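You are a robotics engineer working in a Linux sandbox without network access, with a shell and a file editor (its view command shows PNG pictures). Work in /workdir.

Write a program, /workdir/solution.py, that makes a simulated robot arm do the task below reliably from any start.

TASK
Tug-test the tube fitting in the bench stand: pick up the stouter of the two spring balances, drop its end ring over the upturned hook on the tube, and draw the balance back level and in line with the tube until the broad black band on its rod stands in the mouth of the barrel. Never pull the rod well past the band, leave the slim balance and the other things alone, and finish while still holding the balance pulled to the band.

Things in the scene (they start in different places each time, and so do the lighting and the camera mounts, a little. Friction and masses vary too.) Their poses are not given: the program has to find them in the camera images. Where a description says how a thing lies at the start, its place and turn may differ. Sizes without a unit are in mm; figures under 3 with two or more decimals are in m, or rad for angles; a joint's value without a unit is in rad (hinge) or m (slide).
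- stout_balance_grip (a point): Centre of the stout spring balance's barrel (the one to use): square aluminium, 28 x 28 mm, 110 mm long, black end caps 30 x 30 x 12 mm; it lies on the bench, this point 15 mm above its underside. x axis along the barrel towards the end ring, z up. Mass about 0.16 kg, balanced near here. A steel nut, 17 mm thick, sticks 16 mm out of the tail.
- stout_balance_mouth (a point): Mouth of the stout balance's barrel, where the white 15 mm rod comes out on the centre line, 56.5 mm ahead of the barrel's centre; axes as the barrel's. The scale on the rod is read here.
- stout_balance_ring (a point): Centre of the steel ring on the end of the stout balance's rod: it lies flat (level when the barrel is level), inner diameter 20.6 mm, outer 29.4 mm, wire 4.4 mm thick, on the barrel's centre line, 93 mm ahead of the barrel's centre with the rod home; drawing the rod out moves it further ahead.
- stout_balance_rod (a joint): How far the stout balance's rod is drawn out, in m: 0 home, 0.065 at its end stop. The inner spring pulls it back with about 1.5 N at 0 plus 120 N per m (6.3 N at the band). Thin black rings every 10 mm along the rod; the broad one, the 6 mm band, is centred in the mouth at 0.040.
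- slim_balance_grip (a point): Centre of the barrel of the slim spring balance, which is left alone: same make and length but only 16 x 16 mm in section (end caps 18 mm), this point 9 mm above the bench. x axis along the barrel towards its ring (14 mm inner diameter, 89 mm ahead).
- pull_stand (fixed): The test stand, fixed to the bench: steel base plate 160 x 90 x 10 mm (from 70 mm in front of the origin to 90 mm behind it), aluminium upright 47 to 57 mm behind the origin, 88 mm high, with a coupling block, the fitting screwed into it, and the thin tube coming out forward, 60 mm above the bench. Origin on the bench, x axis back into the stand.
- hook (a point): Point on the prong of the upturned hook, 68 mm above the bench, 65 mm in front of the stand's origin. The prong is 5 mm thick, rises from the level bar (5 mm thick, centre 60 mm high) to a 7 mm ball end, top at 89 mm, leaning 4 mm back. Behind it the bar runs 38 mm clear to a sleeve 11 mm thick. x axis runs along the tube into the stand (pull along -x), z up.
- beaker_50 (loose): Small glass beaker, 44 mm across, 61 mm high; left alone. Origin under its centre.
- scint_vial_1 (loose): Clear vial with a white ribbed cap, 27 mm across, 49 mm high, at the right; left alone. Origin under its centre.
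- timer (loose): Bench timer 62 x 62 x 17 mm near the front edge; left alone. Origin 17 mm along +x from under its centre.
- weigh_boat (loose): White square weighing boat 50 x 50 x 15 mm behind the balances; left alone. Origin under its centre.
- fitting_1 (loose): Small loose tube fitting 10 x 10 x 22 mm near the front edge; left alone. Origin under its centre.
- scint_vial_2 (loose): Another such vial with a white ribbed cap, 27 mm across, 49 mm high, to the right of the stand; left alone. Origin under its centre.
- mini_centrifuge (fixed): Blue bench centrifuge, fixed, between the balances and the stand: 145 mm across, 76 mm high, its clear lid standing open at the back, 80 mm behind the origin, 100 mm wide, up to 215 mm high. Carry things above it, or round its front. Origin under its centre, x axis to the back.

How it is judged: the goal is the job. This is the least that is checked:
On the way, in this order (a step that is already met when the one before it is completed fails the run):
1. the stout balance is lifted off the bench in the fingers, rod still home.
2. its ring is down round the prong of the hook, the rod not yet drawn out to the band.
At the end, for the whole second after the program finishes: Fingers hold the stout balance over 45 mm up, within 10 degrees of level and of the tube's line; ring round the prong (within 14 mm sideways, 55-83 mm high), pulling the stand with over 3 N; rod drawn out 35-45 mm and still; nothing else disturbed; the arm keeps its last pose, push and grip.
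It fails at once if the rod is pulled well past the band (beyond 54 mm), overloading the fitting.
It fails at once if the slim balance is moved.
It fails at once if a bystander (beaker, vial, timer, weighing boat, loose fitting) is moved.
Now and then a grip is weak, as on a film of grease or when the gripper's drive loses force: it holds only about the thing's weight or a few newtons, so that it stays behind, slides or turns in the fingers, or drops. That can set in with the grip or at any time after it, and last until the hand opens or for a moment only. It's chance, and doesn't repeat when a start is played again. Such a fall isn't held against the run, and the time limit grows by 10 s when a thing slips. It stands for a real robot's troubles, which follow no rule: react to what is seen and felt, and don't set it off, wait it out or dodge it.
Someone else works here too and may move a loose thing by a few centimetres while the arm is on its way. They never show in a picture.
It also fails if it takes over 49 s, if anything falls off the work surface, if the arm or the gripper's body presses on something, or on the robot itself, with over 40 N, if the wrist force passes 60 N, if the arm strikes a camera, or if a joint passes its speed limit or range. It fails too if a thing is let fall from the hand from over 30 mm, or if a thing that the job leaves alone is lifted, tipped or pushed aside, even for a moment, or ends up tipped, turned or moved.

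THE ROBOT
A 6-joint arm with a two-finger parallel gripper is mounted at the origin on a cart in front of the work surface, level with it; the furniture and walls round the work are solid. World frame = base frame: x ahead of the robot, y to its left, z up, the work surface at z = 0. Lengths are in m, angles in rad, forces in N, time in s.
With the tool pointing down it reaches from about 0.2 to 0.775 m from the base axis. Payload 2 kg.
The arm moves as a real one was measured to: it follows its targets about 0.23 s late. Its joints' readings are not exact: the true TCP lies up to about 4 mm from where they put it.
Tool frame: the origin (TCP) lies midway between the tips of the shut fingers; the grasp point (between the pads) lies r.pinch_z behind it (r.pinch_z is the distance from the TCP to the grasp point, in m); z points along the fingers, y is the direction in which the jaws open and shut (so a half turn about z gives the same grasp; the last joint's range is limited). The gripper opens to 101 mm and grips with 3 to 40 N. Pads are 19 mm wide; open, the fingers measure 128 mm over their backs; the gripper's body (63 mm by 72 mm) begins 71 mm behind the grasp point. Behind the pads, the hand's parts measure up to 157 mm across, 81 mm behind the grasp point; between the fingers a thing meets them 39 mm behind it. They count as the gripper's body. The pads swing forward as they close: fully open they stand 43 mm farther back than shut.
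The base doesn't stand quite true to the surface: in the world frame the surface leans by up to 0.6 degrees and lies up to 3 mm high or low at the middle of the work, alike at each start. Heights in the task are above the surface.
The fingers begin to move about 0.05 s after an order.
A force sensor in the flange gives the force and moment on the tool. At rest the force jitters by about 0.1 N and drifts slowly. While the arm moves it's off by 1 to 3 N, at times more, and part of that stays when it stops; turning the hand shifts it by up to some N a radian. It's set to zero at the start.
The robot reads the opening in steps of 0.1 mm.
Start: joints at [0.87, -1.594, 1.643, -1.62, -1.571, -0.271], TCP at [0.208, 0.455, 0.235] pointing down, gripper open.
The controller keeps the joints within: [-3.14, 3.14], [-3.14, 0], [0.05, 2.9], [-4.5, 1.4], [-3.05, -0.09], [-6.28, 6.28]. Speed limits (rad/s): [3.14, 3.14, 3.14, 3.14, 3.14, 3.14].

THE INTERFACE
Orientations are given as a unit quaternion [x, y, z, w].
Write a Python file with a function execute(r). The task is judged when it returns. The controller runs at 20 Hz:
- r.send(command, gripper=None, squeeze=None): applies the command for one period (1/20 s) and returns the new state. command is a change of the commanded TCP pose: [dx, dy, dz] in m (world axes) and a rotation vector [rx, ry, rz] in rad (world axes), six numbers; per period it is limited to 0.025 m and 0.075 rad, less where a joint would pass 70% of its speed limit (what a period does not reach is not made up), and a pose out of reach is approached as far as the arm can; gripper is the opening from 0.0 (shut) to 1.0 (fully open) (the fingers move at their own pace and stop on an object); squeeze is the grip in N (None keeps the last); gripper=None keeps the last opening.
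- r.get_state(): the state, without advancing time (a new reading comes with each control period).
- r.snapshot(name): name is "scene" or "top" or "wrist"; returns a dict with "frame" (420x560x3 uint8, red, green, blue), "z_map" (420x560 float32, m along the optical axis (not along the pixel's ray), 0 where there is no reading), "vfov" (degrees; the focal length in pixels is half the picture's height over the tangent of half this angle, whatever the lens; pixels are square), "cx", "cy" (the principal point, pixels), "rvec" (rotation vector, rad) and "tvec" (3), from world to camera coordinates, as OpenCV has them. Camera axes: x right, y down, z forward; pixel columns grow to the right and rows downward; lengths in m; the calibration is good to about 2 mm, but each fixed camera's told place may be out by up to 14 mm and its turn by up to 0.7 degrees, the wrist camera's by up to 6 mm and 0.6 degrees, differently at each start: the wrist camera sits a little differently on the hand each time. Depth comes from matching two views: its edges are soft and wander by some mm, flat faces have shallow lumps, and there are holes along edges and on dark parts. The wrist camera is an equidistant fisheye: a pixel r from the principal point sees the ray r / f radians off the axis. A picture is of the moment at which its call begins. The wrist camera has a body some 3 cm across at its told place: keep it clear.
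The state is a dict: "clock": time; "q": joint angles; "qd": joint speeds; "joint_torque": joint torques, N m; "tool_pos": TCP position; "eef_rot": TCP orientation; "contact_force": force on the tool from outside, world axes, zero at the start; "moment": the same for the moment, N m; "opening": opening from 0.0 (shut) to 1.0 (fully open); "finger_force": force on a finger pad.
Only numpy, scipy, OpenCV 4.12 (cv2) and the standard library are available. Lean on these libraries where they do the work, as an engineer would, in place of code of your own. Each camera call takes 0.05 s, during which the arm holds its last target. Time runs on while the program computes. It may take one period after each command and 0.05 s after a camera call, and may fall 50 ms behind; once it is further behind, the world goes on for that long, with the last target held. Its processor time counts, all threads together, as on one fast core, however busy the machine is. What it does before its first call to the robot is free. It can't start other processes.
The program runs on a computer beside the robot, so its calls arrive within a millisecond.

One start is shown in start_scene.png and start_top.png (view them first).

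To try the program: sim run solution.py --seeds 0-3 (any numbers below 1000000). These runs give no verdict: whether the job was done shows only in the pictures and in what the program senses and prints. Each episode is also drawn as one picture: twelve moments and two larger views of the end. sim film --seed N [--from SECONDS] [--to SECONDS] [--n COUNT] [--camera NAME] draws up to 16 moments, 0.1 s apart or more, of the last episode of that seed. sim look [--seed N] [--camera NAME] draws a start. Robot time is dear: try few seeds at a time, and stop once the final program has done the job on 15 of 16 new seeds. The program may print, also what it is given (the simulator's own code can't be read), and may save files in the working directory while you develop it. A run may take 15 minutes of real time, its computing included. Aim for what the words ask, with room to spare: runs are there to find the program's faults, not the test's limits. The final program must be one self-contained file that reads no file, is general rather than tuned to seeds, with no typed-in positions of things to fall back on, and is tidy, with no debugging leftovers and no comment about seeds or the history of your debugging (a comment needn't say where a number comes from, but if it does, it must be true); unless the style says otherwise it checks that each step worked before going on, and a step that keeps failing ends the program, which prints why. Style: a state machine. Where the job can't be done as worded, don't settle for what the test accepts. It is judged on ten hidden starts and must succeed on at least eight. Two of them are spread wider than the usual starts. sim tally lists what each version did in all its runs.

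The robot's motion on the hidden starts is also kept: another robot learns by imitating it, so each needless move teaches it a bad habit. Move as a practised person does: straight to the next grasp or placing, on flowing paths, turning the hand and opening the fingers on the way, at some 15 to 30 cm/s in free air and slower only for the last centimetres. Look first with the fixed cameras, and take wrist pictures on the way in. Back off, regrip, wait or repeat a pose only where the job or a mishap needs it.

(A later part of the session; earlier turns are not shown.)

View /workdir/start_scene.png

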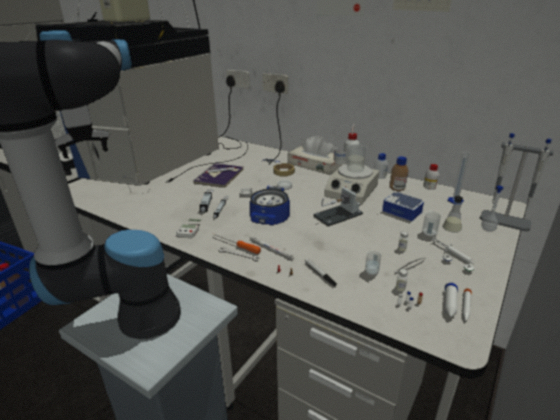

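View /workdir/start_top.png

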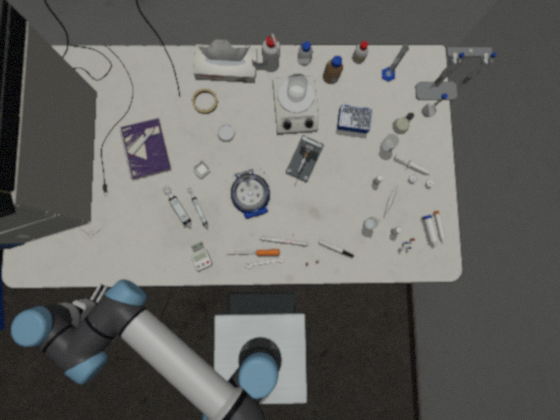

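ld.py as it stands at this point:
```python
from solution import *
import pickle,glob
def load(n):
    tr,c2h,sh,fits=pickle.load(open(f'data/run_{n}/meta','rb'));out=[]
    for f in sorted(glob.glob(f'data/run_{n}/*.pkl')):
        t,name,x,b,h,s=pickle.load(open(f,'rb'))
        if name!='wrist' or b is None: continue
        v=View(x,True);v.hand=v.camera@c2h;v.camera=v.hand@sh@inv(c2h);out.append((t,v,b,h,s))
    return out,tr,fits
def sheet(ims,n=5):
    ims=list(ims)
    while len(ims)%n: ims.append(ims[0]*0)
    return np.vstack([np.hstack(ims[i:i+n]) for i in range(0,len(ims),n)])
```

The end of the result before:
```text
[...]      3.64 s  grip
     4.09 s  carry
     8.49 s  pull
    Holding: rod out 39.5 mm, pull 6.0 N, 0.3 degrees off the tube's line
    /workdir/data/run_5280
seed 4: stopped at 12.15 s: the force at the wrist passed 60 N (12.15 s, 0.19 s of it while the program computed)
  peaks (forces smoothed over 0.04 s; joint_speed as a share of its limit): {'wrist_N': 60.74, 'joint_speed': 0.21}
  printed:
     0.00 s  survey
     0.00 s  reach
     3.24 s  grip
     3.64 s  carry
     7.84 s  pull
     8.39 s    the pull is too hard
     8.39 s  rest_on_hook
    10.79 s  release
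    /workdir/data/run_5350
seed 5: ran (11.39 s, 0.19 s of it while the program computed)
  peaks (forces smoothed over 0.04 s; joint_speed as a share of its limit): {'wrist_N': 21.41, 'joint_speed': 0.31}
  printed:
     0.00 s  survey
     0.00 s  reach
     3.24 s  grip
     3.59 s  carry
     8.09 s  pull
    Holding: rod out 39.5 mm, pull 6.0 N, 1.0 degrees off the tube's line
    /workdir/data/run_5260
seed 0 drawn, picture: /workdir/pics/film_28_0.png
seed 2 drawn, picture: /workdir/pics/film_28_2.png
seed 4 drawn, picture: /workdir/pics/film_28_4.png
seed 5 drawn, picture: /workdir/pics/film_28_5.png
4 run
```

```bash
cd /workdir; cat > tr.py <<'E'
from ld import *
import sys
o,tr,f=load(sys.argv[1]);t0,t1=map(float,sys.argv[2:4])
ev=[]
for T,st in tr:
    if t0<=st['clock']<=t1:ev.append((st['clock'],0,' '.join(map(str,[(place(T)*1e3).round(1),(st['tool_pos']*1e3).round(1),round(st['opening']*101,1),round(st['finger_force'],1),(st['contact_force']@T[:3,:3]).round(1),(st['moment']@T[:3,:3]).round(2)]))))
ims=[]
for t,v,b,h,s in o:
    if t0<=t<=t1:
        T=fit_barrel(v,b,.035)
        if T is None and h is not None:T=fit_barrel(v,v.hand@h,.035)
        if T is not None:
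            H=inv(v.hand)@T;ev.append((t,1,'   LOOK held %s p%.1f y%.1f ring %s rod %s'%((place(H)*1e3).round(1),np.degrees(pitch_of(H)),np.degrees(yaw_of(H)),(place(inv(s@pose(PRONG))@T@pose(RING))*1e3).round(1),read_rod(v,T))))
        else: ev.append((t,1,'   LOOK none'))
        im=v.rgb[:360,160:500,::-1].copy();cv2.putText(im,'%.2f'%t,(0,20),0,.6,(0,0,255),2);ims.append(im)
for t,k,x in sorted(ev):print('%.2f'%t,x)
cv2.imwrite('a.png',sheet(ims[:20]))
E
python3 tr.py 5350 7.6 13; sim film --seed 4 --from 7.8 --to 12.1 --n 12 --camera scene
```

View /workdir/a.png

```text
7.69 [564.5 -72.3  58.6] [564.6 -72.   66.1] 26.9 35.9 [-1.   4.3 -1.2] [ 0.11  0.05 -0.03]
7.74 [564.5 -72.3  58.6] [564.5 -72.1  64. ] 26.9 35.9 [-0.7  3.9 -1.7] [ 0.13  0.04 -0.04]
7.74    LOOK held [-0.  -0.6 11. ] p-0.1 y1.2 ring [ 1.8 -0.2 75.2] rod None
7.84 [564.5 -72.3  58.6] [564.4 -72.1  61. ] 26.9 35.9 [-0.9  4.2 -1.8] [ 0.13  0.04 -0.04]
7.84    LOOK held [ 0.  -0.5 11. ] p0.1 y1.3 ring [ 1.9  0.3 72.6] rod None
7.94 [563.1 -71.3  58.6] [564.4 -72.2  59.6] 26.9 35.9 [-1.5  4.5 -1.6] [ 0.13  0.06 -0.04]
7.99 [560.2 -69.3  58.6] [564.3 -72.1  59.2] 26.9 35.9 [-1.4  4.5 -1.7] [ 0.14  0.02 -0.04]
7.99    LOOK held [ 0.  -1.1 11. ] p-0.2 y1.4 ring [ 1.8 -0.  70.2] rod None
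8.09 [555.9 -66.3  58.6] [563.  -71.3  58.7] 26.9 35.9 [-0.9  3.7 -2.3] [ 0.13  0.04 -0.05]
8.14 [551.6 -63.4  58.6] [561.9 -70.6  58.6] 26.9 35.9 [-0.1  3.6 -1.5] [ 0.13 -0.03 -0.05]
8.14    LOOK held [ 0.1 -1.1 11. ] p0.0 y1.8 ring [-1.   0.6 70. ] rod None
8.24 [548.2 -61.   58.6] [558.1 -67.9  58.5] 26.9 35.9 [-0.8  4.2 -1.6] [ 0.13  0.07 -0.06]
8.29 [545.6 -59.2  58.6] [556.1 -66.5  58.5] 26.9 35.9 [ 1.   4.1 -1.8] [ 0.12 -0.57 -0.05]
8.29    LOOK held [ 0.2 -1.  11. ] p0.0 y1.5 ring [-8.1  0.2 69.9] rod None
8.39 [543.1 -57.5  58.6] [552.2 -64.2  58.8] 26.9 42.5 [11.6  1.1 -5.3] [-0.86 -4.21 -0.22]
8.44 [552.2 -64.2  58.8] [550.8 -63.7  59.2] 26.9 46.2 [18.4 -0.8 -6.1] [-1.53 -6.36 -0.34]
8.49 [552.2 -64.2  58.8] [550.  -63.5  59.5] 26.9 47.4 [19.7 -1.6 -6.6] [-1.82 -6.84 -0.39]
8.54 [552.2 -64.2  58.8] [550.1 -63.7  59.5] 26.9 45.5 [14.6 -1.6 -4.1] [-1.68 -5.09 -0.3 ]
8.59 [552.2 -64.2  58.8] [550.4 -63.9  59.4] 26.9 44.5 [ 8.  -2.7  0.1] [-1.86 -2.79 -0.12]
8.64 [552.2 -64.2  58.8] [550.6 -64.1  59.3] 26.9 43.9 [ 2.9 -3.3  3.7] [-1.97 -0.97  0.04]
8.69 [552.2 -64.2  58.8] [550.9 -64.2  59.1] 26.9 43.0 [ 1.  -2.2  2.5] [-1.82 -0.41  0.08]
8.74 [552.2 -64.2  58.8] [551.2 -64.3  59. ] 26.9 42.2 [-0.1 -1.9  1.1] [-1.62 -0.19  0.08]
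8.79 [552.2 -64.2  58.8] [551.4 -64.4  58.9] 26.9 41.5 [-0.3 -1.3  0.6] [-1.43 -0.11  0.07]
8.79    LOOK held [ 0.1 -0.8 11. ] p0.1 y1.3 ring [-13.2  -1.   70.6] rod None
8.89 [553.5 -65.2  59. ] [551.7 -64.5  58.8] 26.9 40.7 [-0.8 -0.8 -0.4] [-1.21 -0.11  0.07]
8.94 [556.  -67.   59.3] [551.8 -64.6  58.7] 26.9 40.2 [-0.6  0.2 -1.7] [-1.06 -0.11  0.06]
8.99 [558.2 -68.6  59.5] [552.3 -64.8  58.7] 26.9 38.5 [-0.2  2.1 -2.6] [-0.46 -0.25 -0.  ]
9.04 [559.3 -69.4  59.6] [553.4 -65.2  58.9] 26.9 37.0 [-0.1  3.3 -1.9] [ 0.07 -0.41 -0.06]
9.09 [559.5 -69.5  58.4] [554.6 -66.1  59. ] 26.9 37.0 [ 0.5  3.1 -1.5] [-0.05 -0.4  -0.1 ]
9.14 [559.9 -69.8  56.3] [555.9 -67.1  59.1] 26.9 37.1 [ 1.1  2.9 -1.2] [-0.09 -0.39 -0.12]
9.19 [560.3 -70.1  54.2] [557.  -67.8  58.9] 26.9 37.1 [-1.7  3.6 -1.3] [ 0.11  0.03 -0.05]
9.24 [560.6 -70.3  52.3] [557.8 -68.4  58.1] 26.9 37.1 [-0.4  4.  -1.5] [ 0.1   0.04 -0.05]
9.29 [561.  -70.6  50.5] [558.6 -68.9  57. ] 26.9 37.1 [-0.8  4.  -1.4] [ 0.11  0.03 -0.04]
9.34 [561.3 -70.8  48.8] [559.3 -69.4  55.6] 26.9 37.1 [-1.   3.8 -0.8] [ 0.12  0.08 -0.05]
9.39 [561.6 -71.   47.1] [559.8 -69.8  54. ] 26.9 37.1 [-1.2  4.1 -1.2] [ 0.13  0.11 -0.05]
9.44 [561.9 -71.2  45.5] [560.3 -70.1  52.4] 26.9 37.1 [-1.1  4.6 -1.2] [ 0.11  0.15 -0.04]
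9.49 [562.2 -71.4  44. ] [560.7 -70.4  50.7] 26.9 37.1 [-1.3  4.3 -1.2] [ 0.11  0.2  -0.05]
9.54 [562.5 -71.6  42.4] [561.1 -70.7  49. ] 26.9 37.1 [-1.3  3.6 -0.4] [ 0.1   0.23 -0.05]
9.59 [562.7 -71.8  40.9] [561.5 -70.9  47.4] 26.9 37.1 [-1.7  3.2 -0.8] [ 0.11  0.28 -0.05]
9.64 [563.  -72.   39.3] [561.8 -71.1  45.8] 26.9 37.1 [-0.9  4.4 -0.8] [ 0.13  0.31 -0.05]
9.69 [563.3 -72.2  37.8] [562.1 -71.3  44.2] 26.9 37.1 [-1.   3.6 -1.1] [ 0.13  0.36 -0.05]
9.74 [563.6 -72.4  36.2] [562.5 -71.5  42.6] 26.9 37.1 [-1.2  3.2 -0.9] [ 0.1   0.4  -0.04]
9.79 [563.9 -72.6  34.5] [562.8 -71.8  41. ] 26.9 37.2 [-0.9  3.2 -1.2] [ 0.1   0.42 -0.05]
9.84 [564.2 -72.8  32.8] [563.2 -72.   39.5] 26.9 38.6 [-0.2  2.4  2.4] [-0.13  0.2  -0.06]
9.89 [564.6 -73.1  31. ] [563.8 -72.5  38.3] 26.9 41.0 [ 0.8 -1.   8.8] [-0.61 -0.04 -0.04]
9.94 [564.9 -73.3  29.1] [564.5 -73.1  37.2] 26.9 43.6 [ 3.  -2.3 14.8] [-1.16 -0.31 -0.03]
9.99 [564.5 -73.1  37.2] [565.3 -73.8  36.2] 26.9 46.4 [ 2.5 -5.7 23. ] [-1.77 -0.71 -0.19]
10.04 [564.5 -73.1  37.2] [565.7 -74.3  35.5] 26.9 48.2 [ 2.  -7.2 27.7] [-1.89 -1.06 -0.26]
10.09 [564.5 -73.1  37.2] [566.  -74.4  35.7] 26.9 46.9 [ 1.7 -6.  24.9] [-1.81 -0.63 -0.2 ]
10.14 [564.5 -73.1  37.2] [565.9 -74.4  35.9] 26.9 45.6 [ 0.9 -4.6 20.6] [-1.73 -0.33 -0.17]
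10.19 [564.5 -73.1  37.2] [565.8 -74.4  36. ] 26.9 44.8 [ 0.5 -4.3 17.4] [-1.67 -0.23 -0.17]
10.24 [564.5 -73.1  37.2] [565.7 -74.4  36.1] 26.9 44.2 [ 0.4 -3.4 14.9] [-1.61 -0.23 -0.14]
10.29 [564.5 -73.1  37.2] [565.6 -74.4  36.2] 26.9 43.8 [ 0.5 -3.8 13.7] [-1.55 -0.23 -0.13]
10.34 [564.5 -73.1  37.2] [565.6 -74.4  36.2] 26.9 43.6 [ 1.  -3.6 12.1] [-1.53 -0.24 -0.13]
10.39 [564.5 -73.1  37.2] [565.5 -74.3  36.3] 26.9 43.4 [ 1.  -3.2 11.5] [-1.52 -0.26 -0.13]
10.44 [564.5 -73.1  37.2] [565.5 -74.3  36.3] 26.9 43.3 [ 0.9 -3.3 11.3] [-1.51 -0.29 -0.14]
10.49 [564.5 -73.1  37.2] [565.4 -74.3  36.3] 26.9 43.2 [ 1.3 -3.5 10.9] [-1.49 -0.3  -0.15]
10.54 [564.5 -73.1  37.2] [565.4 -74.3  36.3] 26.9 43.2 [ 1.1 -3.2 11. ] [-1.49 -0.32 -0.14]
10.59 [564.5 -73.1  37.2] [565.4 -74.3  36.3] 26.9 43.2 [ 1.  -3.3 10.6] [-1.48 -0.31 -0.14]
10.64 [564.5 -73.1  37.2] [565.4 -74.3  36.3] 26.9 43.2 [ 1.3 -3.  10.5] [-1.47 -0.35 -0.14]
10.69 [564.5 -73.1  37.2] [565.4 -74.3  36.4] 26.9 43.1 [ 1.3 -3.1 10.4] [-1.46 -0.36 -0.14]
10.74 [564.5 -73.1  37.2] [565.4 -74.3  36.4] 26.9 43.1 [ 1.2 -3.  10.3] [-1.46 -0.36 -0.15]
10.79 [564.5 -73.1  37.2] [565.4 -74.3  36.4] 26.9 43.1 [ 1.2 -3.1 10.2] [-1.44 -0.36 -0.13]
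10.84 [565.4 -74.3  36.4] [565.4 -74.3  36.3] 26.9 43.1 [ 1.6 -3.2 10.4] [-1.46 -0.35 -0.12]
10.89 [565.4 -74.3  36.4] [565.  -75.2  36.2] 31.6 11.1 [  3.8 -20.    6. ] [-6.51 -1.18 -0.1 ]
10.94 [565.4 -74.3  36.4] [564.3 -77.1  35.7] 37.3 17.0 [  5.7 -34.4   4.2] [-10.95  -1.54  -0.12]
10.99 [565.4 -74.3  36.4] [563.4 -79.   35.1] 43.2 22.7 [  5.7 -50.9  -2.4] [-16.11  -1.77  -0.13]
11.04 [565.4 -74.3  36.4] [563.1 -79.9  34.7] 44.6 22.0 [  3.1 -46.8   4.4] [-14.5   -0.96  -0.08]
11.09 [565.4 -74.3  36.4] [563.2 -80.   34.6] 44.8 22.1 [  2.6 -46.5   6.2] [-14.36  -0.62  -0.08]
11.14 [565.4 -74.3  36.4] [563.3 -80.1  34.5] 44.8 22.1 [  1.8 -46.5   7.3] [-14.32  -0.41  -0.07]
11.19 [565.4 -74.3  36.4] [563.3 -80.1  34.5] 44.8 22.2 [  1.2 -46.6   8. ] [-14.32  -0.27  -0.08]
11.24 [565.4 -74.3  36.4] [563.4 -80.2  34.5] 44.8 22.2 [  0.4 -46.8   8.6] [-14.32  -0.18  -0.09]
11.29 [565.4 -74.3  36.4] [563.4 -80.2  34.5] 44.8 22.2 [  0.3 -46.5   9. ] [-14.32  -0.12  -0.08]
11.34 [565.4 -74.3  36.4] [563.4 -80.2  34.5] 44.8 22.2 [  0.2 -46.8   9.3] [-14.32  -0.08  -0.1 ]
11.39 [565.4 -74.3  36.4] [563.4 -80.2  34.5] 44.8 22.3 [  0.1 -46.7   9.2] [-14.32  -0.05  -0.08]
11.44 [565.4 -74.3  36.4] [563.4 -80.2  34.5] 44.8 22.3 [  0.  -46.8   9.4] [-14.33  -0.03  -0.08]
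11.49 [565.4 -74.3  36.4] [563.4 -80.2  34.5] 44.8 22.3 [  0.3 -46.8   9.5] [-14.32  -0.02  -0.08]
11.54 [565.4 -74.3  36.4] [563.4 -80.2  34.5] 44.8 22.3 [ -0.2 -46.8   9.4] [-1.434e+01 -1.000e-02 -9.000e-02]
11.59 [565.4 -74.3  36.4] [563.4 -80.2  34.5] 44.8 22.3 [ -0.1 -46.8   9.7] [-1.432e+01 -1.000e-02 -9.000e-02]
11.64 [565.4 -74.3  36.4] [563.4 -80.2  34.5] 44.8 22.3 [  0.1 -46.7   9.4] [-1.433e+01 -1.000e-02 -9.000e-02]
11.69 [565.4 -74.3  36.4] [563.4 -80.2  34.5] 44.8 22.3 [  0.  -46.8   9.5] [-14.32   0.    -0.08]
11.74 [565.4 -74.3  36.4] [563.4 -80.2  34.5] 44.8 22.3 [ -0.1 -46.7   9.7] [-1.433e+01 -1.000e-02 -1.000e-01]
11.79 [565.4 -74.3  36.4] [563.4 -80.2  34.5] 44.8 22.3 [ -0.  -46.9   9.6] [-1.433e+01 -1.000e-02 -1.000e-01]
11.84 [565.4 -74.3  36.4] [563.4 -80.2  34.5] 44.8 22.3 [  0.2 -46.7   9.6] [-14.34   0.    -0.08]
11.89 [565.4 -74.3  36.4] [563.4 -80.2  34.5] 44.8 22.3 [  0.2 -46.6   9.5] [-1.432e+01 -1.000e-02 -8.000e-02]
11.89    LOOK held [-5.   2.9 -1.6] p3.9 y1.4 ring [-3.7 -1.6 61.7] rod None
11.99 [565.4 -74.6  35. ] [563.4 -80.2  34.5] 44.8 22.3 [  0.  -46.8   9.6] [-14.33   0.02  -0.02]
12.04 [565.2 -75.   32.5] [563.5 -80.2  34.5] 44.8 22.7 [ -0.6 -47.3  11.6] [-14.38   0.3    0.16]
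12.09 [565.1 -75.5  30.1] [563.6 -80.3  34.2] 44.9 24.3 [ -2.4 -48.4  19.9] [-14.5    0.97   0.43]
12.14 [565.  -75.9  27.9] [563.8 -80.6  33.8] 44.9 27.1 [ -5.2 -51.1  33.1] [-14.67   2.06   0.7 ]
picture: /workdir/pics/part_0_4.png
```

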